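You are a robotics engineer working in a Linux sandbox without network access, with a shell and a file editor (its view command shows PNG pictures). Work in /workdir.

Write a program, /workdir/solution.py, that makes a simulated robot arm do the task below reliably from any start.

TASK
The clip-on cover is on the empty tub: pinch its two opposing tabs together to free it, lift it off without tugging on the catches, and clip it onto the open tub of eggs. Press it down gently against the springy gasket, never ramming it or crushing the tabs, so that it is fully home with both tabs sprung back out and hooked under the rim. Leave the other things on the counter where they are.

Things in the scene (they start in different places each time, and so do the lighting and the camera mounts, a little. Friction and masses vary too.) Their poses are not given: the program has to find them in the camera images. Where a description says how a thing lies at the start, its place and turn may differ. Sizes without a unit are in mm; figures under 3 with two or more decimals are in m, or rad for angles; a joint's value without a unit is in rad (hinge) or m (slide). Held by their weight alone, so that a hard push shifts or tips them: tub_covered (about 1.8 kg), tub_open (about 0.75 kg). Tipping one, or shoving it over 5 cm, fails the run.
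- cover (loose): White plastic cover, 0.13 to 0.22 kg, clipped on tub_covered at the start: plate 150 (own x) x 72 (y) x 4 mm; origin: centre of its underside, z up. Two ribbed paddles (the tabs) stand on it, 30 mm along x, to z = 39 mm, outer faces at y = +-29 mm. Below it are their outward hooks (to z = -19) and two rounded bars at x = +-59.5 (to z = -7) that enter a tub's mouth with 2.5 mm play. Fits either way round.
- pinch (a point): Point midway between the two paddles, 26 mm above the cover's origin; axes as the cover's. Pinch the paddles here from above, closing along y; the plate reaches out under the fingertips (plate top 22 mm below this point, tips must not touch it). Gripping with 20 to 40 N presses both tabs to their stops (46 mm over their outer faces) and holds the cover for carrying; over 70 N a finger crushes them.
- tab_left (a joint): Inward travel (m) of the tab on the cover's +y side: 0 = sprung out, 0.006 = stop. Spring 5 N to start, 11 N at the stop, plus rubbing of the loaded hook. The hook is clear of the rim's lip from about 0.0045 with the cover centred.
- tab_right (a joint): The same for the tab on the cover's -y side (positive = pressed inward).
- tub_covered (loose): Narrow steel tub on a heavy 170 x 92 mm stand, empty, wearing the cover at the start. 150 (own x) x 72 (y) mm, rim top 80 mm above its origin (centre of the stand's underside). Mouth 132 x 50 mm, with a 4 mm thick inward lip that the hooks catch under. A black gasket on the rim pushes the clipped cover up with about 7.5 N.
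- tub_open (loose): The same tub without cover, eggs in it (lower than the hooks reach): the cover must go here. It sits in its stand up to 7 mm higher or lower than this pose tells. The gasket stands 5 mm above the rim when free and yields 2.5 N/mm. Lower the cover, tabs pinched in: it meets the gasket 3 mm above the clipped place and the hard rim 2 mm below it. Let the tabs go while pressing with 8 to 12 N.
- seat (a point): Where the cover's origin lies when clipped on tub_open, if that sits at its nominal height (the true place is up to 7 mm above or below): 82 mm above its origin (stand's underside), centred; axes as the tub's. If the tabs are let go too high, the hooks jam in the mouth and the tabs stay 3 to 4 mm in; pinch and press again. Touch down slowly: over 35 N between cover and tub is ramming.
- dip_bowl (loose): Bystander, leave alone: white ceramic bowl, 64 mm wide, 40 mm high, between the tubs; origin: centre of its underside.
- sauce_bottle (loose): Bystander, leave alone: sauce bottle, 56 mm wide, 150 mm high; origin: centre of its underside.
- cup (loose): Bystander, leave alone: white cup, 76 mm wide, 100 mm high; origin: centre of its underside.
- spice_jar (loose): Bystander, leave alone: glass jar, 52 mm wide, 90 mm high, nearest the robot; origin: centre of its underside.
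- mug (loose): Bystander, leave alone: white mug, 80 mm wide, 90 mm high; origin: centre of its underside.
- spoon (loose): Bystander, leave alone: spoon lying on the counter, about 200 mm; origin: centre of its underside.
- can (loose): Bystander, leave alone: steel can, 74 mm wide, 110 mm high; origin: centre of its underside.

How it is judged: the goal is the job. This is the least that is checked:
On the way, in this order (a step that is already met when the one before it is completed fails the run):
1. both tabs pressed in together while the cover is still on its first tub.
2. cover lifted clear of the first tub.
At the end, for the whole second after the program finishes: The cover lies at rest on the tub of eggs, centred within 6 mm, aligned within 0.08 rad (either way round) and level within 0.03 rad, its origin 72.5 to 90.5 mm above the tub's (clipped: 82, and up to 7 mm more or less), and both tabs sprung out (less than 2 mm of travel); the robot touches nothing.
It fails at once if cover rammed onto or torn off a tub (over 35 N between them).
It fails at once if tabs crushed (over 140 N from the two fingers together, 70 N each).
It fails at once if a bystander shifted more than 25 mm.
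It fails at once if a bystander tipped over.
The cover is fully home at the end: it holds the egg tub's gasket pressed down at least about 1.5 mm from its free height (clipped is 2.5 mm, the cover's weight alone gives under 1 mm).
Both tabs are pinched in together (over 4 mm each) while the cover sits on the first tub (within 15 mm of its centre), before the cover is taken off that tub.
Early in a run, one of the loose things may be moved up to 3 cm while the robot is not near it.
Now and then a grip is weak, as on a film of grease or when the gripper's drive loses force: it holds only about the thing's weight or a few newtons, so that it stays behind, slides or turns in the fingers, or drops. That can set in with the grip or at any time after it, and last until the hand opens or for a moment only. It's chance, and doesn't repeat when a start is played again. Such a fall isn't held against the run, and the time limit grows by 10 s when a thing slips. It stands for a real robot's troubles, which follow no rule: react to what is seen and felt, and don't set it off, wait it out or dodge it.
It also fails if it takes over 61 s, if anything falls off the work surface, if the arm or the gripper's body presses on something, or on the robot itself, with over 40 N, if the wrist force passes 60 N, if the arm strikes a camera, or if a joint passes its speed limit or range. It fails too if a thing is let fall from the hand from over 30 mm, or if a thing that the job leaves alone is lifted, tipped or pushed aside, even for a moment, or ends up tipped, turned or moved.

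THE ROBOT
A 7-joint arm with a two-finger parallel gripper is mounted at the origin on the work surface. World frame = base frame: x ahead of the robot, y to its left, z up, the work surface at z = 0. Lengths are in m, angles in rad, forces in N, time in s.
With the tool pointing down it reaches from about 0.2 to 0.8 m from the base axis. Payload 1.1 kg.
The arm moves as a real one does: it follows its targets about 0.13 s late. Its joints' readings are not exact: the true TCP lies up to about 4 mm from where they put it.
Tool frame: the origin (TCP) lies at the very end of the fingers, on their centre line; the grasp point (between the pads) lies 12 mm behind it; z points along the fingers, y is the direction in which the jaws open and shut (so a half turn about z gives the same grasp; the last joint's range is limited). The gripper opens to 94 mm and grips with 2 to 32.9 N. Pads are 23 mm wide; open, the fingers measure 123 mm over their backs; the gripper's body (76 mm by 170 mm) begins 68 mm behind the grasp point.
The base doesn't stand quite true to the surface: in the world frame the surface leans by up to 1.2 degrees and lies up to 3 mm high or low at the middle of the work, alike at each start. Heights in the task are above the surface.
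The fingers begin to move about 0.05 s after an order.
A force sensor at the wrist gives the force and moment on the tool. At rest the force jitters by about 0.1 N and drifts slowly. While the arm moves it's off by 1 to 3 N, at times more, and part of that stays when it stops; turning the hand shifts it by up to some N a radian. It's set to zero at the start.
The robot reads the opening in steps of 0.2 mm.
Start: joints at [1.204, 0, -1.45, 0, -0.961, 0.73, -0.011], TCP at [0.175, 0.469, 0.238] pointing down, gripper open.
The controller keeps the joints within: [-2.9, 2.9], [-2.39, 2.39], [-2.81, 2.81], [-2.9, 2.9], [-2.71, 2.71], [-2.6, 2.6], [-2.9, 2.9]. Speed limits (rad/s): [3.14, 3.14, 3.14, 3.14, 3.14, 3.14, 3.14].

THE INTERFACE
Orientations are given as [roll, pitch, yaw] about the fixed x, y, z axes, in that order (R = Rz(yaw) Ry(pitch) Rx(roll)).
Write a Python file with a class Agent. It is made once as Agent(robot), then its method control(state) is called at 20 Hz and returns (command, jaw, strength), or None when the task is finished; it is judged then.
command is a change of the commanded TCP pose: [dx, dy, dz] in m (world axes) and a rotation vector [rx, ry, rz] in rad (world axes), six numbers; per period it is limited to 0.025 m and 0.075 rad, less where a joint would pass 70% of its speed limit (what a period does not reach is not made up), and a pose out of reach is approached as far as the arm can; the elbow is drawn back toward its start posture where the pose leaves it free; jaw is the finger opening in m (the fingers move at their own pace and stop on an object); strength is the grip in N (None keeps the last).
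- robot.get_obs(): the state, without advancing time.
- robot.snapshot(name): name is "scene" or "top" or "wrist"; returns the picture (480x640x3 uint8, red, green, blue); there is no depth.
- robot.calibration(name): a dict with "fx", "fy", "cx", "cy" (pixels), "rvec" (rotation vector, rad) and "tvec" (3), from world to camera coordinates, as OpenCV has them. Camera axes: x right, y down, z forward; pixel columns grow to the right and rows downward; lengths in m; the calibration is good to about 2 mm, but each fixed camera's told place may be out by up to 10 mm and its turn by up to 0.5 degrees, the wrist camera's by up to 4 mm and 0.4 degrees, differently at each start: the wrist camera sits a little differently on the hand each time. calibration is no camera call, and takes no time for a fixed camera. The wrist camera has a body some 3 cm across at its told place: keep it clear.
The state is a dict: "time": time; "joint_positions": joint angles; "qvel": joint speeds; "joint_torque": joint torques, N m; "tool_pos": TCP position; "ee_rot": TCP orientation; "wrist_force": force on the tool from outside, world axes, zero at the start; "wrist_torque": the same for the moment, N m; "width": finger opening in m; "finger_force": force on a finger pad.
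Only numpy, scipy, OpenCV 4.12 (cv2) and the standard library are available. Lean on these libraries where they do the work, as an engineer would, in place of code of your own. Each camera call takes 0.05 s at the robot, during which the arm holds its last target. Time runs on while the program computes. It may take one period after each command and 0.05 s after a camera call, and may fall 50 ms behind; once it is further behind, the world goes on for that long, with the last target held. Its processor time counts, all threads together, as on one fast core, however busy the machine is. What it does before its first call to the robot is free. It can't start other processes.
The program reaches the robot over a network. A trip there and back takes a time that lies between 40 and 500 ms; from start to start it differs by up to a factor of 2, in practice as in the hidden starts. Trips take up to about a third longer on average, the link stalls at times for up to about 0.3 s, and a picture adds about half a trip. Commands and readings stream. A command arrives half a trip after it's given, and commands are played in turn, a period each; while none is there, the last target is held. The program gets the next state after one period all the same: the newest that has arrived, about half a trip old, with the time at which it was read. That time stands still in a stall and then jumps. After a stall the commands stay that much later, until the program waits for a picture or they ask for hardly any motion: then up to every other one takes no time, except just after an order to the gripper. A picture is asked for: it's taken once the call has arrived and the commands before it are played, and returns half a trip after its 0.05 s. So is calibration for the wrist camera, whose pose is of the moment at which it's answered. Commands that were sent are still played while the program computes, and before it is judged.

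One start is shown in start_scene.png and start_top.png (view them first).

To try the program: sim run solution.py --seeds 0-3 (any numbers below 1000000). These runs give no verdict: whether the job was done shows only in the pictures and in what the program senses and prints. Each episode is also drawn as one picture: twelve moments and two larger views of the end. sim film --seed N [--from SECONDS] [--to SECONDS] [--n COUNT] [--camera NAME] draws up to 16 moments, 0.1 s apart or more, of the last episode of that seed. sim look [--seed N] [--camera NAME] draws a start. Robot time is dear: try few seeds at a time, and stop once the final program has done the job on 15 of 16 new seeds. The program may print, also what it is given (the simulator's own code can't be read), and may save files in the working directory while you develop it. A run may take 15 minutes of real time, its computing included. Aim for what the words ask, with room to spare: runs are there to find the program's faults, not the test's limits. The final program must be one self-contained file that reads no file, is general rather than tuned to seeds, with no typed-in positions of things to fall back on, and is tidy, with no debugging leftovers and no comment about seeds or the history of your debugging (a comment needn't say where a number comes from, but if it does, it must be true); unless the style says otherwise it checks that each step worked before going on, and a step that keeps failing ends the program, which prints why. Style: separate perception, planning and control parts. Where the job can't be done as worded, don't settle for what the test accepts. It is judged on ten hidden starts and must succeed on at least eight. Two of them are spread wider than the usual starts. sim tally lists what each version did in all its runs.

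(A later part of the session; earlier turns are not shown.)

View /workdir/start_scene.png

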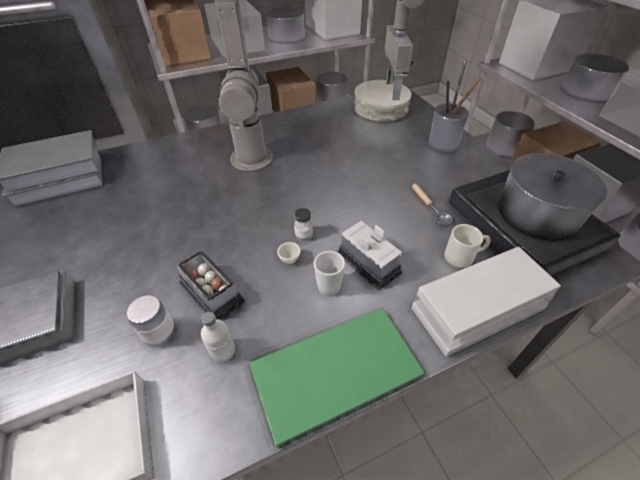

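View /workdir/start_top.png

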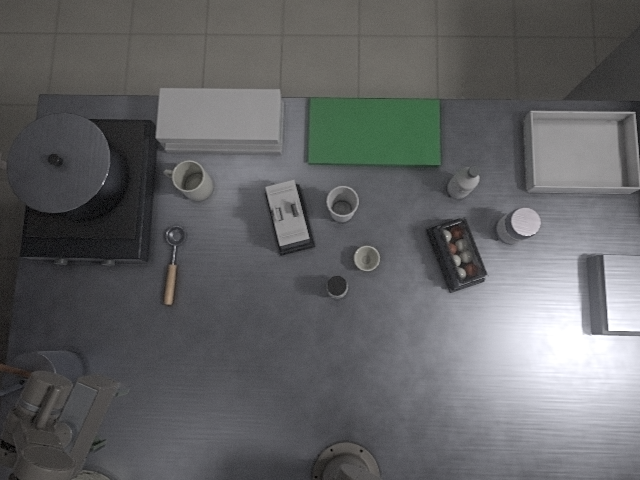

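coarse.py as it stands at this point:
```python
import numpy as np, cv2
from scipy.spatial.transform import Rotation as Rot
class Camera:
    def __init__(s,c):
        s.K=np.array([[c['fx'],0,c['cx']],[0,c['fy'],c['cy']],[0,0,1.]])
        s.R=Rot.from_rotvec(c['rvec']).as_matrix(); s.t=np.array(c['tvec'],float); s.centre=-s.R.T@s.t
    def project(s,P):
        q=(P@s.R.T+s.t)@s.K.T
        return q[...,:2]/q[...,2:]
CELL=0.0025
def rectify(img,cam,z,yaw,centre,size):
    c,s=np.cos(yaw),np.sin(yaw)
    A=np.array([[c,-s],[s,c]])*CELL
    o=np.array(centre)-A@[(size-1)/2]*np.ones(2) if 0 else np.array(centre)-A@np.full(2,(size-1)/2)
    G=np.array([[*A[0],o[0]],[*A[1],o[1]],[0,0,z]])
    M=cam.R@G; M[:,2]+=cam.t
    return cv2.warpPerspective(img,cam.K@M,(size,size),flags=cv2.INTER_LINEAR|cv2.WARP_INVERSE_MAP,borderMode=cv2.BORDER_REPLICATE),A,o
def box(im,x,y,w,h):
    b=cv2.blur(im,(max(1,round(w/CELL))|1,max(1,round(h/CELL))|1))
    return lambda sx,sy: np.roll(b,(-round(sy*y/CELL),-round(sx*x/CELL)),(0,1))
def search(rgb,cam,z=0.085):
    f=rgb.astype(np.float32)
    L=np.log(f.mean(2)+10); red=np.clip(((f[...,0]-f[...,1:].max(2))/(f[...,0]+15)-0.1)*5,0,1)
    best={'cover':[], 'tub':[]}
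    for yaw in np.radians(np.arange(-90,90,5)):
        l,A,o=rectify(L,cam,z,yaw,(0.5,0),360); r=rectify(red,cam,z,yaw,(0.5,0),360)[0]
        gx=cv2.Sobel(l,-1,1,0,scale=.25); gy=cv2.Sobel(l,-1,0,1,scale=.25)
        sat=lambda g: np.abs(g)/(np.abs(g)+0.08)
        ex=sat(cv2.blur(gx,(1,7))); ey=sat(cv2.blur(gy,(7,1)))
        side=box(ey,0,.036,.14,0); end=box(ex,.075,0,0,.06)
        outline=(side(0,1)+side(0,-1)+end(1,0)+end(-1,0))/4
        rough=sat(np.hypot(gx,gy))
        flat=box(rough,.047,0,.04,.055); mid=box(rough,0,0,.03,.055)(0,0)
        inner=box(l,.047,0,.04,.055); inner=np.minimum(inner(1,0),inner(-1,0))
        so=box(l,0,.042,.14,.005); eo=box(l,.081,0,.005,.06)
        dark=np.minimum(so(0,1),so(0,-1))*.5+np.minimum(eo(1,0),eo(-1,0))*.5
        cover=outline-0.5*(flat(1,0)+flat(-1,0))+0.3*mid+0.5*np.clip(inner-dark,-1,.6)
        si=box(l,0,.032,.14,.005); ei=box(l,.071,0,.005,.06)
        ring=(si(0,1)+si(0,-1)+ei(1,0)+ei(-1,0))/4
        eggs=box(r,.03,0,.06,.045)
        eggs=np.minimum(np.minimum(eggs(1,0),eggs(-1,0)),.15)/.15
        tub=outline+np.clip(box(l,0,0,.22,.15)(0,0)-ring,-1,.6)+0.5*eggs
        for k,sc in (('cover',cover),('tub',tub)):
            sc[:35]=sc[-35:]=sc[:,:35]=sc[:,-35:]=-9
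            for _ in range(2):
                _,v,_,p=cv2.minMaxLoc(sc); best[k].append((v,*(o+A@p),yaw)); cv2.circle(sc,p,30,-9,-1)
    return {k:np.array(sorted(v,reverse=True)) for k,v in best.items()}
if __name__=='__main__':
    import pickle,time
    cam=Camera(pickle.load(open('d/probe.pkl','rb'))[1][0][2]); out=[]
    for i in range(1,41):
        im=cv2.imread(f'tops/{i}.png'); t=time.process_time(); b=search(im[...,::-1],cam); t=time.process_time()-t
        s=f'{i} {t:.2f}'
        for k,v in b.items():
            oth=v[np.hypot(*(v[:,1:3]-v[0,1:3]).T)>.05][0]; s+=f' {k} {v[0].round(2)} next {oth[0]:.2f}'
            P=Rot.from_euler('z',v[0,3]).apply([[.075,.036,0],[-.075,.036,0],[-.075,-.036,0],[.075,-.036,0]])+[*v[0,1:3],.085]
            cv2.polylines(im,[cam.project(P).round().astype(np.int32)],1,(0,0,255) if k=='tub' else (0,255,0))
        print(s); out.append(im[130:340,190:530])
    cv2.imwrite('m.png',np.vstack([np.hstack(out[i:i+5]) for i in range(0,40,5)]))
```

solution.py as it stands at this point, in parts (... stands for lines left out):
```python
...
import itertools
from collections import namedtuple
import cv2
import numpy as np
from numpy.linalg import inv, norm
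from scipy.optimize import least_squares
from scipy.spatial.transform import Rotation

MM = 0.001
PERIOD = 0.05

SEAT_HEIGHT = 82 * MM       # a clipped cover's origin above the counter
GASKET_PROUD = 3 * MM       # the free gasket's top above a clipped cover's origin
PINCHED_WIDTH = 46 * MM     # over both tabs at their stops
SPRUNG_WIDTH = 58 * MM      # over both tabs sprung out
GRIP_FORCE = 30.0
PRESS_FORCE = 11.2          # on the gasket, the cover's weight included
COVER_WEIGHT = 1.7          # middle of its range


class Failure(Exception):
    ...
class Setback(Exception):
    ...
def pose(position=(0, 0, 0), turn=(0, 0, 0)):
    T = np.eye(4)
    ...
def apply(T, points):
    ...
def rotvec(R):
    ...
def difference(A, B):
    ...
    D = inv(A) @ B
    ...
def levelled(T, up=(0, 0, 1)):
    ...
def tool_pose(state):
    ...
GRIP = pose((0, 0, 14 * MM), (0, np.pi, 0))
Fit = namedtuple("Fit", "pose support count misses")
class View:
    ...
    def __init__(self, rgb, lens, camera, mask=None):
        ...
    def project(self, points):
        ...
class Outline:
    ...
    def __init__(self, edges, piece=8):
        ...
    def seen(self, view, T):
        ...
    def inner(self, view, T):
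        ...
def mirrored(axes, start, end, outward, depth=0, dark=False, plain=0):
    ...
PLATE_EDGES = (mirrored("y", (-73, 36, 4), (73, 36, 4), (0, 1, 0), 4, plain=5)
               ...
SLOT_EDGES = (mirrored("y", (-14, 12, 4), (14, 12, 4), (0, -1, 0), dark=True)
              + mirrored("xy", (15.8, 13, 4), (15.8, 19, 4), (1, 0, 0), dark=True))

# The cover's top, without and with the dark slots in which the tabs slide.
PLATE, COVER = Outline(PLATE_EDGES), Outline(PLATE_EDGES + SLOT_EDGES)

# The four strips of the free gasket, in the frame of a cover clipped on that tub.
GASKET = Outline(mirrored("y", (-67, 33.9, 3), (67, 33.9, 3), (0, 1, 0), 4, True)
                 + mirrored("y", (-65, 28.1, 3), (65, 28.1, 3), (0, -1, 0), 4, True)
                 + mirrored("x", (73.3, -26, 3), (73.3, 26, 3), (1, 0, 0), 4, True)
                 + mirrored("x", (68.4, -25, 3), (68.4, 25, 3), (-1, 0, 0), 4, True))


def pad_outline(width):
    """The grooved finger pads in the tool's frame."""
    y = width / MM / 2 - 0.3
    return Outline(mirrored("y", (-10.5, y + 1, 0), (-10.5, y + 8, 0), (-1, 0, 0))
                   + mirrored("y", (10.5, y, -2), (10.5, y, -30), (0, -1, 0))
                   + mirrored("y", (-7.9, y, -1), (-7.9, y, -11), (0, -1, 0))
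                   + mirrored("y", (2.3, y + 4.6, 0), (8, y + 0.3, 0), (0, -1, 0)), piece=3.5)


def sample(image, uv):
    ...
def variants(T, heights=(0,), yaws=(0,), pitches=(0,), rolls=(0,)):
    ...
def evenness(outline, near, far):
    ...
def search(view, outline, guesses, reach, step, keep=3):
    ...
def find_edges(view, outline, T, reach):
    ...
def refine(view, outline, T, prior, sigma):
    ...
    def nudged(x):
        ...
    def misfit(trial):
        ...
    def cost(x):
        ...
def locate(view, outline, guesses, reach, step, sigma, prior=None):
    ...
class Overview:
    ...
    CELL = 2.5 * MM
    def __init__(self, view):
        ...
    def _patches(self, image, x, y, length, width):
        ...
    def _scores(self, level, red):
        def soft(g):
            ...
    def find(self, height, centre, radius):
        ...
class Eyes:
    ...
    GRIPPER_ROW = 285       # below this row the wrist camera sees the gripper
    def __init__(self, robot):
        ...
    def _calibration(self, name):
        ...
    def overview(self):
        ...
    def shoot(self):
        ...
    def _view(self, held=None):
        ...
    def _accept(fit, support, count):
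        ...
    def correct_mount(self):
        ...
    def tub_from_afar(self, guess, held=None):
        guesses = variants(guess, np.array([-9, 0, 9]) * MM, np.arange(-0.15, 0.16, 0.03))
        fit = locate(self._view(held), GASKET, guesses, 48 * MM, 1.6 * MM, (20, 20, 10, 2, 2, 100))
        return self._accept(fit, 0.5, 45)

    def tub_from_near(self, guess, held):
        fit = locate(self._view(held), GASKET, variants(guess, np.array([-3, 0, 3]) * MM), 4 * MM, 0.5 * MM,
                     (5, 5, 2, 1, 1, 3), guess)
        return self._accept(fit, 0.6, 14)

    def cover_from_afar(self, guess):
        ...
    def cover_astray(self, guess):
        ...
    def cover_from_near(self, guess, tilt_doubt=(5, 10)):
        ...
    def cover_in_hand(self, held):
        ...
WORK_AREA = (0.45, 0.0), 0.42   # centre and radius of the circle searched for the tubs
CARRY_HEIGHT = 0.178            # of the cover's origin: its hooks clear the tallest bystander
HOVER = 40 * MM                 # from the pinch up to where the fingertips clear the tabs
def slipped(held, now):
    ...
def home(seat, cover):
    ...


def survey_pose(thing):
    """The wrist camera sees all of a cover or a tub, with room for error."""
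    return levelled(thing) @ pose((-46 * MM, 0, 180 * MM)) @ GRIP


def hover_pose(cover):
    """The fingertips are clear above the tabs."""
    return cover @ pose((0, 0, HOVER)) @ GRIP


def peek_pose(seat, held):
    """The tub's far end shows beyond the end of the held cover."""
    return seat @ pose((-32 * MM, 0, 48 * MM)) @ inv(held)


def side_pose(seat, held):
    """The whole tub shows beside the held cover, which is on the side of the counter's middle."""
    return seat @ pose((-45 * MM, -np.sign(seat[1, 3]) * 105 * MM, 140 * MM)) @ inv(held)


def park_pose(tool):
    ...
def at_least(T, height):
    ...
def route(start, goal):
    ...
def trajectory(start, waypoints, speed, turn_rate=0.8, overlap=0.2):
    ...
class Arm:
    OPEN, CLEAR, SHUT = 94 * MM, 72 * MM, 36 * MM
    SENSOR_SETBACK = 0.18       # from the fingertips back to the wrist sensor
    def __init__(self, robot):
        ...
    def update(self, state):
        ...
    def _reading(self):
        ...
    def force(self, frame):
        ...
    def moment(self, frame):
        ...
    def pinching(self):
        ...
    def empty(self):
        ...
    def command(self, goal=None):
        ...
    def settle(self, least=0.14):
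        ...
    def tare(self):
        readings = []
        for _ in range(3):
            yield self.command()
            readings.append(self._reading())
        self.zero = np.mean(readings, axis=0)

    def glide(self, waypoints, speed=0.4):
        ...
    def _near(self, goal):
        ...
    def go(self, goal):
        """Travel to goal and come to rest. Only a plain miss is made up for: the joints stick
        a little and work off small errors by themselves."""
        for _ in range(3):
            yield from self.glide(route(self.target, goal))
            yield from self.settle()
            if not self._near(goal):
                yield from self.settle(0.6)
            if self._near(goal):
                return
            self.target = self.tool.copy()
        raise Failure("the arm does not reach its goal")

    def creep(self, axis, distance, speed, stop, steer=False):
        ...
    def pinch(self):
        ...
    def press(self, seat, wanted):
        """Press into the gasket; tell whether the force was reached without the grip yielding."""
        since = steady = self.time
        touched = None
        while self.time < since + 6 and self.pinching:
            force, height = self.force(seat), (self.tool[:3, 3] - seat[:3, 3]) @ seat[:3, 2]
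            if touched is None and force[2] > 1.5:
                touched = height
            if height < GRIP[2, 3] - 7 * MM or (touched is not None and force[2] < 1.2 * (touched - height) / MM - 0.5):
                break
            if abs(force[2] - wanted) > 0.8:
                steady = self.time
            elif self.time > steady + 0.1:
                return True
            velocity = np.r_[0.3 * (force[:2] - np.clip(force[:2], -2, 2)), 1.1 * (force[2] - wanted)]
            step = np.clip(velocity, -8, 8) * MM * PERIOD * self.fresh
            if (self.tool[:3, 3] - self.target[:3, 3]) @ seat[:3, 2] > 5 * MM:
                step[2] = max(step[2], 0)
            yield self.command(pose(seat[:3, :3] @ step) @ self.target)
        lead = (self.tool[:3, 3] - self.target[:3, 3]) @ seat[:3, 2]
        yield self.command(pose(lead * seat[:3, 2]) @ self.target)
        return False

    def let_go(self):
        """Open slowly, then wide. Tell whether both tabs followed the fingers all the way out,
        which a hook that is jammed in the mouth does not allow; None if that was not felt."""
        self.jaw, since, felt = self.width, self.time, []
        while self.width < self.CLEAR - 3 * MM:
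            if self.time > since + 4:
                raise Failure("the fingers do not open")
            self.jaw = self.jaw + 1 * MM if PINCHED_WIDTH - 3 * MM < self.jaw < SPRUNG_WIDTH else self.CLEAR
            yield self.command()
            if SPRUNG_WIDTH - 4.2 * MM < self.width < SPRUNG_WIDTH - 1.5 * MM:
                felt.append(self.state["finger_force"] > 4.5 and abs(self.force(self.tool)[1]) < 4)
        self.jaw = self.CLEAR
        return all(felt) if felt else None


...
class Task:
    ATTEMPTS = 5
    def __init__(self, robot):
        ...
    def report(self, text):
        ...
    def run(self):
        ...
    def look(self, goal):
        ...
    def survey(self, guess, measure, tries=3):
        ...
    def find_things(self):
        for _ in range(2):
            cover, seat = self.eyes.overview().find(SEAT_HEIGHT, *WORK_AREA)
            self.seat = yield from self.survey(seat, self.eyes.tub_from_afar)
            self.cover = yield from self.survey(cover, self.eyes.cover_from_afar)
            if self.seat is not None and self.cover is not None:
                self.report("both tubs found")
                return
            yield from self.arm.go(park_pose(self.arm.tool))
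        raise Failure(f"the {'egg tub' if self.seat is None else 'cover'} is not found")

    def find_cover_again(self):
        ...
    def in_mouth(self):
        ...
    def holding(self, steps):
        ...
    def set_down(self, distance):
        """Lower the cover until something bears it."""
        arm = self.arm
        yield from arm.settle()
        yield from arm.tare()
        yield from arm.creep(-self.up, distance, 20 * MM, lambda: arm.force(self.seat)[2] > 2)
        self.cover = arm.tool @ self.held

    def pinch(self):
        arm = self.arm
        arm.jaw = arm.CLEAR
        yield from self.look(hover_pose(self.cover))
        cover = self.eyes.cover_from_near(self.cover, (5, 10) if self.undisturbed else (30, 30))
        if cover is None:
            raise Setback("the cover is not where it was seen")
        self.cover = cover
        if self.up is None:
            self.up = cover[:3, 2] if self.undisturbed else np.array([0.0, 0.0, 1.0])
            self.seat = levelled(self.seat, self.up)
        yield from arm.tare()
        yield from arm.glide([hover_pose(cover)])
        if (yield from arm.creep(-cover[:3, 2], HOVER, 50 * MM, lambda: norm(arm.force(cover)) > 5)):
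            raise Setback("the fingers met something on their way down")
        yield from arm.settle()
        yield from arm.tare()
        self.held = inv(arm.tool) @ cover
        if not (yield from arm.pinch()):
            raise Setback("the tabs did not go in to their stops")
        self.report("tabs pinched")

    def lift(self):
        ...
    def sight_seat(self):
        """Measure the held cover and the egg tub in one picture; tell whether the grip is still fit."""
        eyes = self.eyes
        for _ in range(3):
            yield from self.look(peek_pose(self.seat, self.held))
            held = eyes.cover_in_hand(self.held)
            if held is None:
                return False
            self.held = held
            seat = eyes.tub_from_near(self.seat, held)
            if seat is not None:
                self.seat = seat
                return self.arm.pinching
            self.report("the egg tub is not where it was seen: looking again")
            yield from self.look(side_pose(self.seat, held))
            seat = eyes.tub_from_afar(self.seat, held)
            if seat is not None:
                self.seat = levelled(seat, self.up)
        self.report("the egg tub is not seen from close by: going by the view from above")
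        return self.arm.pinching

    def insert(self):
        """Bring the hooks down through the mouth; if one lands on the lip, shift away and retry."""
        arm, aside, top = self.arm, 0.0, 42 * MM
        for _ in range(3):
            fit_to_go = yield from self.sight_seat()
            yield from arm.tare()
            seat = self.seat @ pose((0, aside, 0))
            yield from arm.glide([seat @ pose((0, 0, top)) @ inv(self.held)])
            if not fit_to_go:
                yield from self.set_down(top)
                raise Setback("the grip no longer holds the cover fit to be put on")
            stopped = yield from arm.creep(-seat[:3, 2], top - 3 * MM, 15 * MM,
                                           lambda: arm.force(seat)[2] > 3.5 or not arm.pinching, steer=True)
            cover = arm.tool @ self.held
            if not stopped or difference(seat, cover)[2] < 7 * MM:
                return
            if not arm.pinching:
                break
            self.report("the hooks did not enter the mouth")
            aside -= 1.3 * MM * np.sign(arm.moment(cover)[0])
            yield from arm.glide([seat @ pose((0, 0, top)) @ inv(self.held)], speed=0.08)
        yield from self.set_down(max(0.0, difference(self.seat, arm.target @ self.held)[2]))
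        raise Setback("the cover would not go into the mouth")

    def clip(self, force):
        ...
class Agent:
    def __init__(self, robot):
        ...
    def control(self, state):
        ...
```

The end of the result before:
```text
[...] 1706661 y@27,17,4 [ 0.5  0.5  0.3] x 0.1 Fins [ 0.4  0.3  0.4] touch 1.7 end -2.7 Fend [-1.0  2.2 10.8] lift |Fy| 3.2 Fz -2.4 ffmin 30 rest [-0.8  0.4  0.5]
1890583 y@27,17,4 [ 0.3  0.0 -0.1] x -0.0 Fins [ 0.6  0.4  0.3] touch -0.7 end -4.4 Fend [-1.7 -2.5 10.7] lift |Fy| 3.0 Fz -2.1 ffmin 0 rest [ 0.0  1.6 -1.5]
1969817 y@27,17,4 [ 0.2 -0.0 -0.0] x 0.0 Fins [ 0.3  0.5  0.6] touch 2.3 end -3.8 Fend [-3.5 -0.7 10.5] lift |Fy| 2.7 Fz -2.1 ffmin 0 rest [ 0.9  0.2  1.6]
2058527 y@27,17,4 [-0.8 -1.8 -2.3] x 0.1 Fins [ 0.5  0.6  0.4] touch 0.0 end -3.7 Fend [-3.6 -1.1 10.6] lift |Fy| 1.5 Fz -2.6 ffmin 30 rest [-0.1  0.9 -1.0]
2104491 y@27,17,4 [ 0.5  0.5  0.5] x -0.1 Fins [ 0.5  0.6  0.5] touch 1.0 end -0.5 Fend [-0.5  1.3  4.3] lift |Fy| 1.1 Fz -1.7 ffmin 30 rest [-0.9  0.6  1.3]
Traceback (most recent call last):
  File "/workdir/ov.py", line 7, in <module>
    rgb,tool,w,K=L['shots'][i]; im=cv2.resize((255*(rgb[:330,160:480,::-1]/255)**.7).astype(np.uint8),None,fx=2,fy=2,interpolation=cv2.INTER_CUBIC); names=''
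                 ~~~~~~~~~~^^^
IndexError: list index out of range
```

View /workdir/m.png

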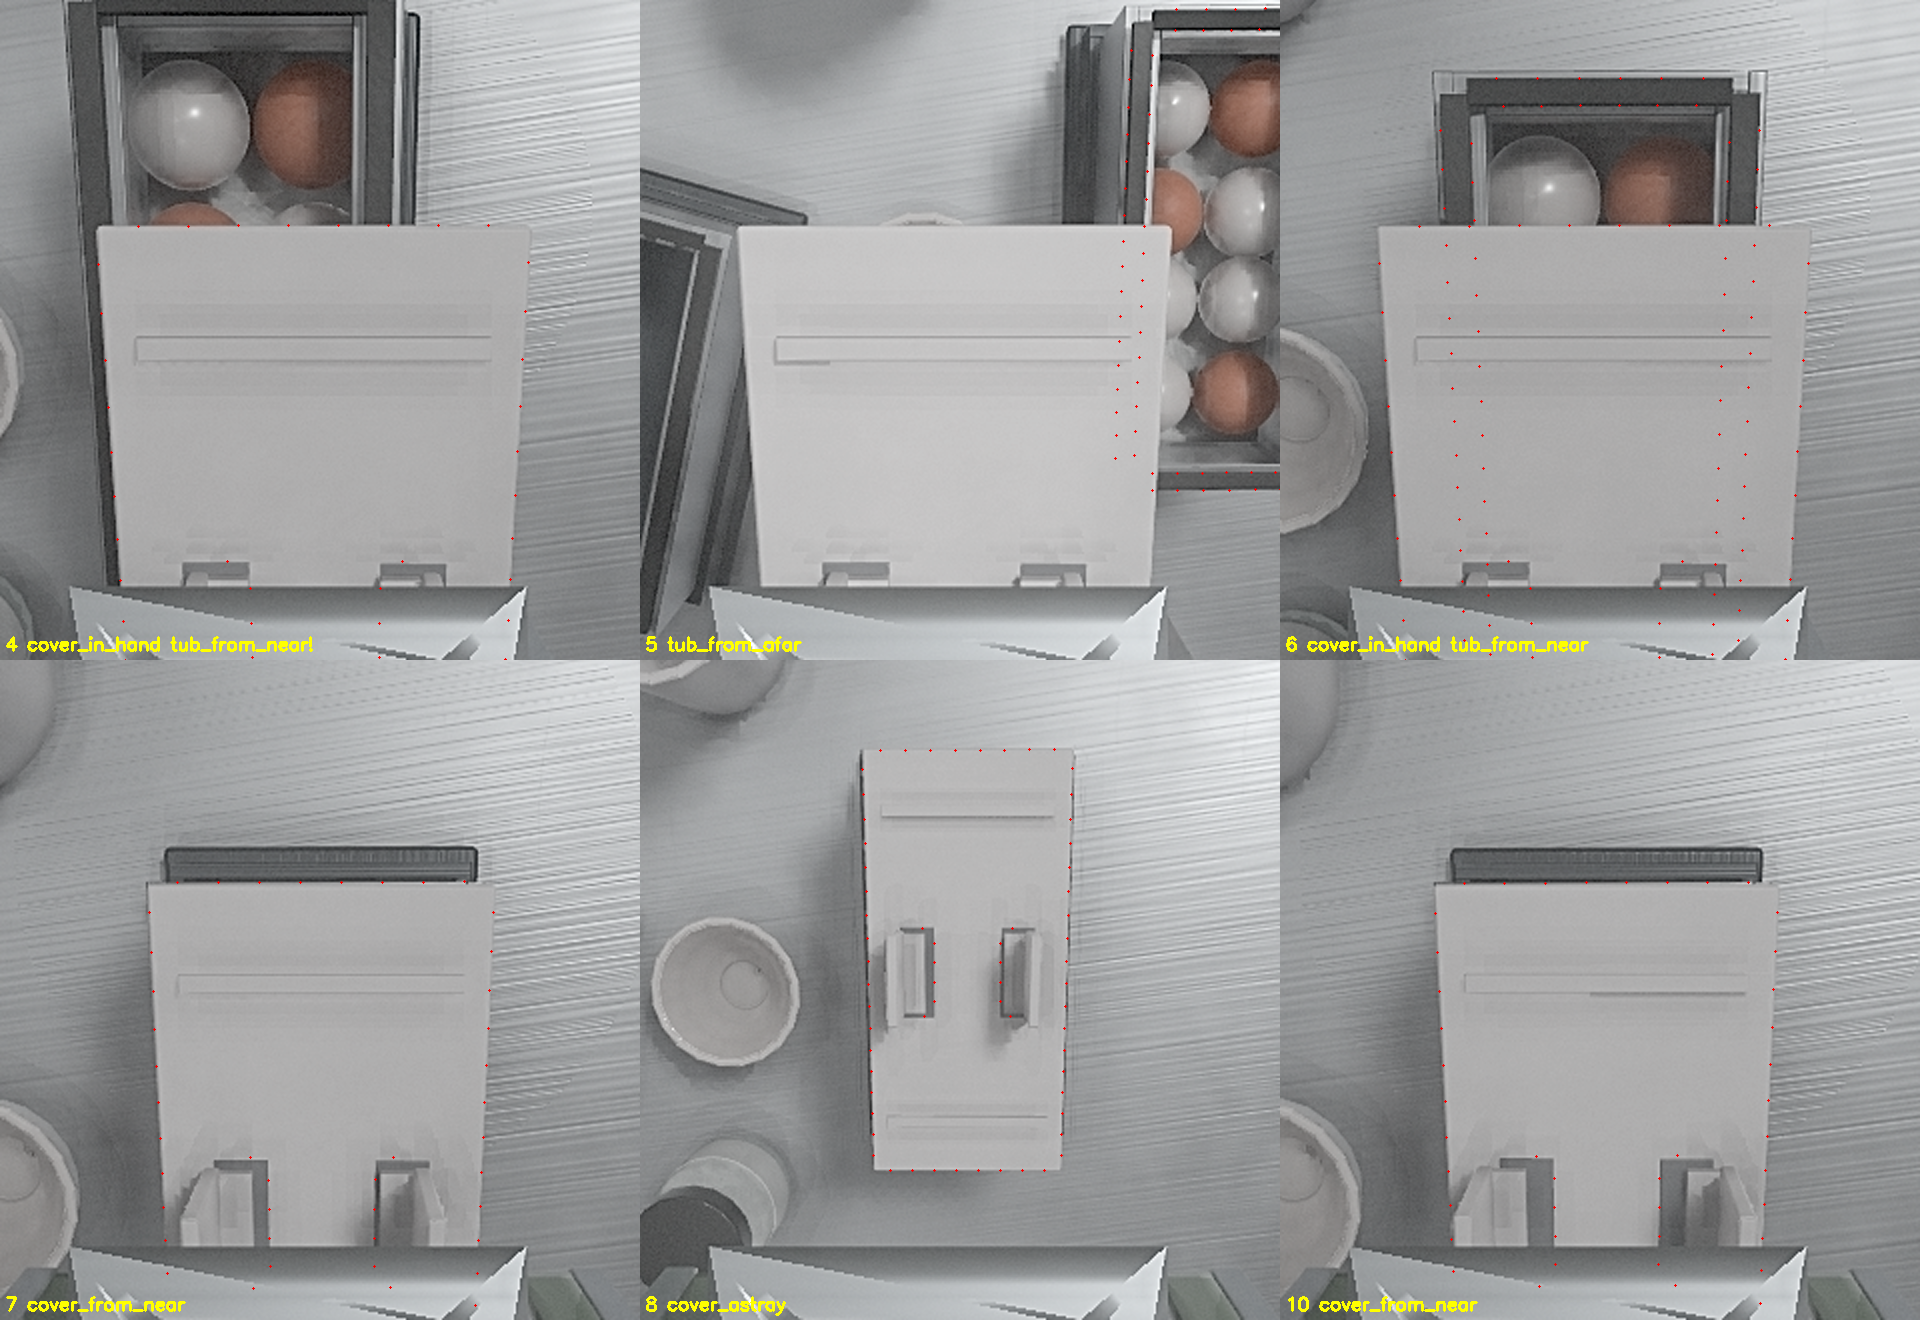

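```bash
cd /workdir; python3 - <<'E'
s=open('solution.py').read()
def rep(a,b,n=1):
    global s
    assert s.count(a)==n,(a,s.count(a)); s=s.replace(a,b)
a=s.index("GASKET = Outline"); b=s.index("def pad_outline")
s=s[:a]+s[a:b].replace(", 3)",", 4)")+s[b:]
rep("GASKET_PROUD = 3 * MM       # the free gasket's top above a clipped cover's origin\n","")
rep("self._accept(fit, 0.5, 45)","self._accept(fit, 0.4, 45)")
rep("        return self._accept(fit, 0.6, 14)","        return self._accept(fit, 0.72, 16) if norm(difference(guess, fit.pose)[:2]) < 4 * MM else None")
a=s.index("def hover_pose"); b=s.index("def side_pose")
s=s[:a]+'''def run_up(thing):
    """How far beside a thing to look from, so that the last move turns the base joint briskly:
    on a move of a millimetre or two it sticks."""
    return -10 * MM if thing[0, 3] * thing[1, 0] > thing[1, 3] * thing[0, 0] else 10 * MM


def approach_length(cover):
    """The fingertips start down from above the tabs, and above most bystanders."""
    return max(HOVER, 0.125 - apply(cover, GRIP[:3, 3])[2])


def hover_pose(cover, aside=0.0):
    return cover @ pose((0, aside, approach_length(cover))) @ GRIP


def peek_pose(seat, held):
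    """The tub's far end shows beyond the end of the held cover."""
    return seat @ pose((-32 * MM, run_up(seat), 48 * MM)) @ inv(held)


'''+s[b:]
rep('''        for _ in range(3):
            yield from self.glide(route(self.target, goal))''','''        for _ in range(2):
            yield from self.glide(route(self.target, goal))''')
rep('''        raise Failure("the arm does not reach its goal")
''','''        if norm(goal[:3, 3] - self.tool[:3, 3]) > 30 * MM:
            raise Failure("the arm does not reach its goal")

    def rebase(self):
        """Take up the small, steady sideways offset between the target and the readings."""
        self.target[:2, 3] += np.clip(self.tool[:2, 3] - self.target[:2, 3], -0.6 * MM, 0.6 * MM)
''')
a=s.index("    def creep"); b=s.index("    def press")
s=s[:a]+'''    def creep(self, axis, distance, speed, stop):
        """Move along axis; tell whether the move was cut short, by stop() or by getting stuck.

        The target never leads the readings by much, so that neither lag nor a stalled link
        can build up a hard push.
        """
        start, done = self.target.copy(), 0.0
        for _ in range(round((3 * distance / speed + 2) / PERIOD)):
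            reached = (self.tool[:3, 3] - start[:3, 3]) @ axis
            if stop():
                break
            if done == distance and reached > distance - 3 * MM:
                return False
            done = max(done, min(done + speed * PERIOD, reached + 0.3 * speed + 2 * MM, distance))
            yield self.command(pose(done * axis) @ start)
        yield self.command(pose(reached * axis) @ start)
        return True

    def pinch(self):
        """Close on the tabs, giving way sideways; tell whether both are at their stops."""
        self.jaw, start, aside = self.SHUT, self.target.copy(), 0.0
        since = steady = self.time
        while self.time < since + 2 and self.time < steady + 0.2 and not self.empty:
            side = self.force(self.tool)[1]
            aside += 0.5 * MM * (side - np.clip(side, -2, 2)) * PERIOD * self.fresh
            yield self.command(start @ pose((0, np.clip(aside, -3 * MM, 3 * MM), 0)))
            if not self.pinching or abs(side) > 3.5:
                steady = self.time
        return self.pinching

'''+s[b:]
rep('''            if height < GRIP[2, 3] - 7 * MM or (touched is not None and force[2] < 1.2 * (touched - height) / MM - 0.5):
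                break
''','''            if height < GRIP[2, 3] - 8 * MM:
                break
            if touched is not None and force[2] < 1.2 * (touched - height) / MM - 0.5:
                break       # far softer than the gasket: the fingers are sliding down the tabs
''')
a=s.index("    def let_go"); b=s.index("# -----",a)
s=s[:a]+'''    def _open_to(self, width, speed):
        self.jaw, since = self.width, self.time
        while self.width < width - 1 * MM:
            if self.time > since + 3:
                raise Failure("the fingers do not open")
            self.jaw = min(width, self.jaw + speed * PERIOD)
            yield self.command()

    def let_go(self):
        """Open the hand. Tell whether both tabs still pushed on the fingers when nearly sprung out,
        which a tab whose hook is jammed in the mouth cannot."""
        sprung = False
        if not self.empty:
            yield from self._open_to(SPRUNG_WIDTH - 2 * MM, 20 * MM)
            sprung = self.state["finger_force"] > 4.5 and abs(self.force(self.tool)[1]) < 4
        yield from self._open_to(self.CLEAR, 100 * MM)
        self.jaw = self.CLEAR
        return sprung


'''+s[b:]
rep("yield from self.look(hover_pose(self.cover))","yield from self.look(hover_pose(self.cover, run_up(self.cover)))")
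rep('''        yield from arm.tare()
        yield from arm.glide([hover_pose(cover)])
        if (yield from arm.creep(-cover[:3, 2], HOVER, 50 * MM, lambda: norm(arm.force(cover)) > 5)):
            raise Setback("the fingers met something on their way down")
        yield from arm.settle()
        yield from arm.tare()
''','''        yield from arm.go(hover_pose(cover))
        yield from arm.tare()
        speed = 45 * MM if self.undisturbed else 30 * MM
        if (yield from arm.creep(-cover[:3, 2], approach_length(cover), speed, lambda: norm(arm.force(cover)) > 5)):
            raise Setback("the fingers met something on their way down")
        yield from arm.settle()
        yield from arm.tare()
        if self.undisturbed:
            arm.rebase()
''')
rep(", steer=True)",")")
rep('''        eyes = self.eyes
        for _ in range(3):
            yield from self.look(peek_pose(self.seat, self.held))
            held = eyes.cover_in_hand(self.held)
            if held is None:
                return False
            self.held = held
            seat = eyes.tub_from_near(self.seat, held)
            if seat is not None:
                self.seat = seat
                return self.arm.pinching
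            self.report("the egg tub is not where it was seen: looking again")
            yield from self.look(side_pose(self.seat, held))
            seat = eyes.tub_from_afar(self.seat, held)
            if seat is not None:
                self.seat = levelled(seat, self.up)
        self.report("the egg tub is not seen from close by: going by the view from above")
        return self.arm.pinching
''','''        eyes, confirmed = self.eyes, False
        for _ in range(4):
            yield from self.look(peek_pose(self.seat, self.held))
            held = eyes.cover_in_hand(self.held)
            if held is not None:
                self.held = held
            seat = eyes.tub_from_near(self.seat, self.held)
            if seat is not None:
                self.seat = seat
            if seat is not None or confirmed:
                return held is not None and self.arm.pinching
            self.report("the egg tub is not where it was seen: looking again")
            yield from self.look(side_pose(self.seat, self.held))
            seat = eyes.tub_from_afar(self.seat, self.held)
            if seat is not None:
                confirmed = norm(difference(self.seat, seat)[:2]) < 3 * MM
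                self.seat = levelled(seat, self.up)
        raise Failure("the egg tub is no longer found")
''')
open('solution.py','w').write(s)
E
for s in $(seq 41 100); do f=$(sim look --seed $s --camera top | awk '{print $2}'); mv $f tops/$s.png; done
cat > t6.py <<'E'
import pickle,glob
import solution as S
from solution import *
L=pickle.load(open(sorted(glob.glob('d/r_*'))[0],'rb')); _,K,C=L['tops'][0]
out=[]
for i in range(1,101):
    im=cv2.imread(f'tops/{i}.png'); v=View(im[...,::-1].copy(),K,C); o=Overview(v)
    rec=[]; mm=cv2.minMaxLoc
    def spy(sc,disc):
        r=mm(sc,disc); d=disc.copy(); cv2.circle(d,r[3],25,0,-1); rec.append((r[1],mm(sc,d)[1])); return r
    cv2.minMaxLoc=spy; R=o.find(SEAT_HEIGHT,*WORK_AREA); cv2.minMaxLoc=mm
    rec=np.array(rec).reshape(-1,2,2); b=rec[:,:,0].max(0); n=rec[:,:,1].max(0)
    if (b-n).min()<.25: print(i,b.round(2),n.round(2))
    for T,c in zip(R,((0,255,0),(0,0,255))):
        cv2.polylines(im,[v.project(apply(T,np.array([[.075,.036,0],[-.075,.036,0],[-.075,-.036,0],[.075,-.036,0]]))).round().astype(np.int32)],1,c)
    out.append(im[140:340,190:520])
cv2.imwrite('m.png',np.vstack([np.hstack(out[i:i+6]) for i in range(40,100,6)]))
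E
python3 t6.py
```

View /workdir/m.png

```text
12 [0.92 2.11] [0.73 1.08]
44 [0.8  2.15] [0.58 1.57]
65 [0.89 2.13] [0.66 1.31]
80 [0.84 2.15] [0.67 1.56]
```

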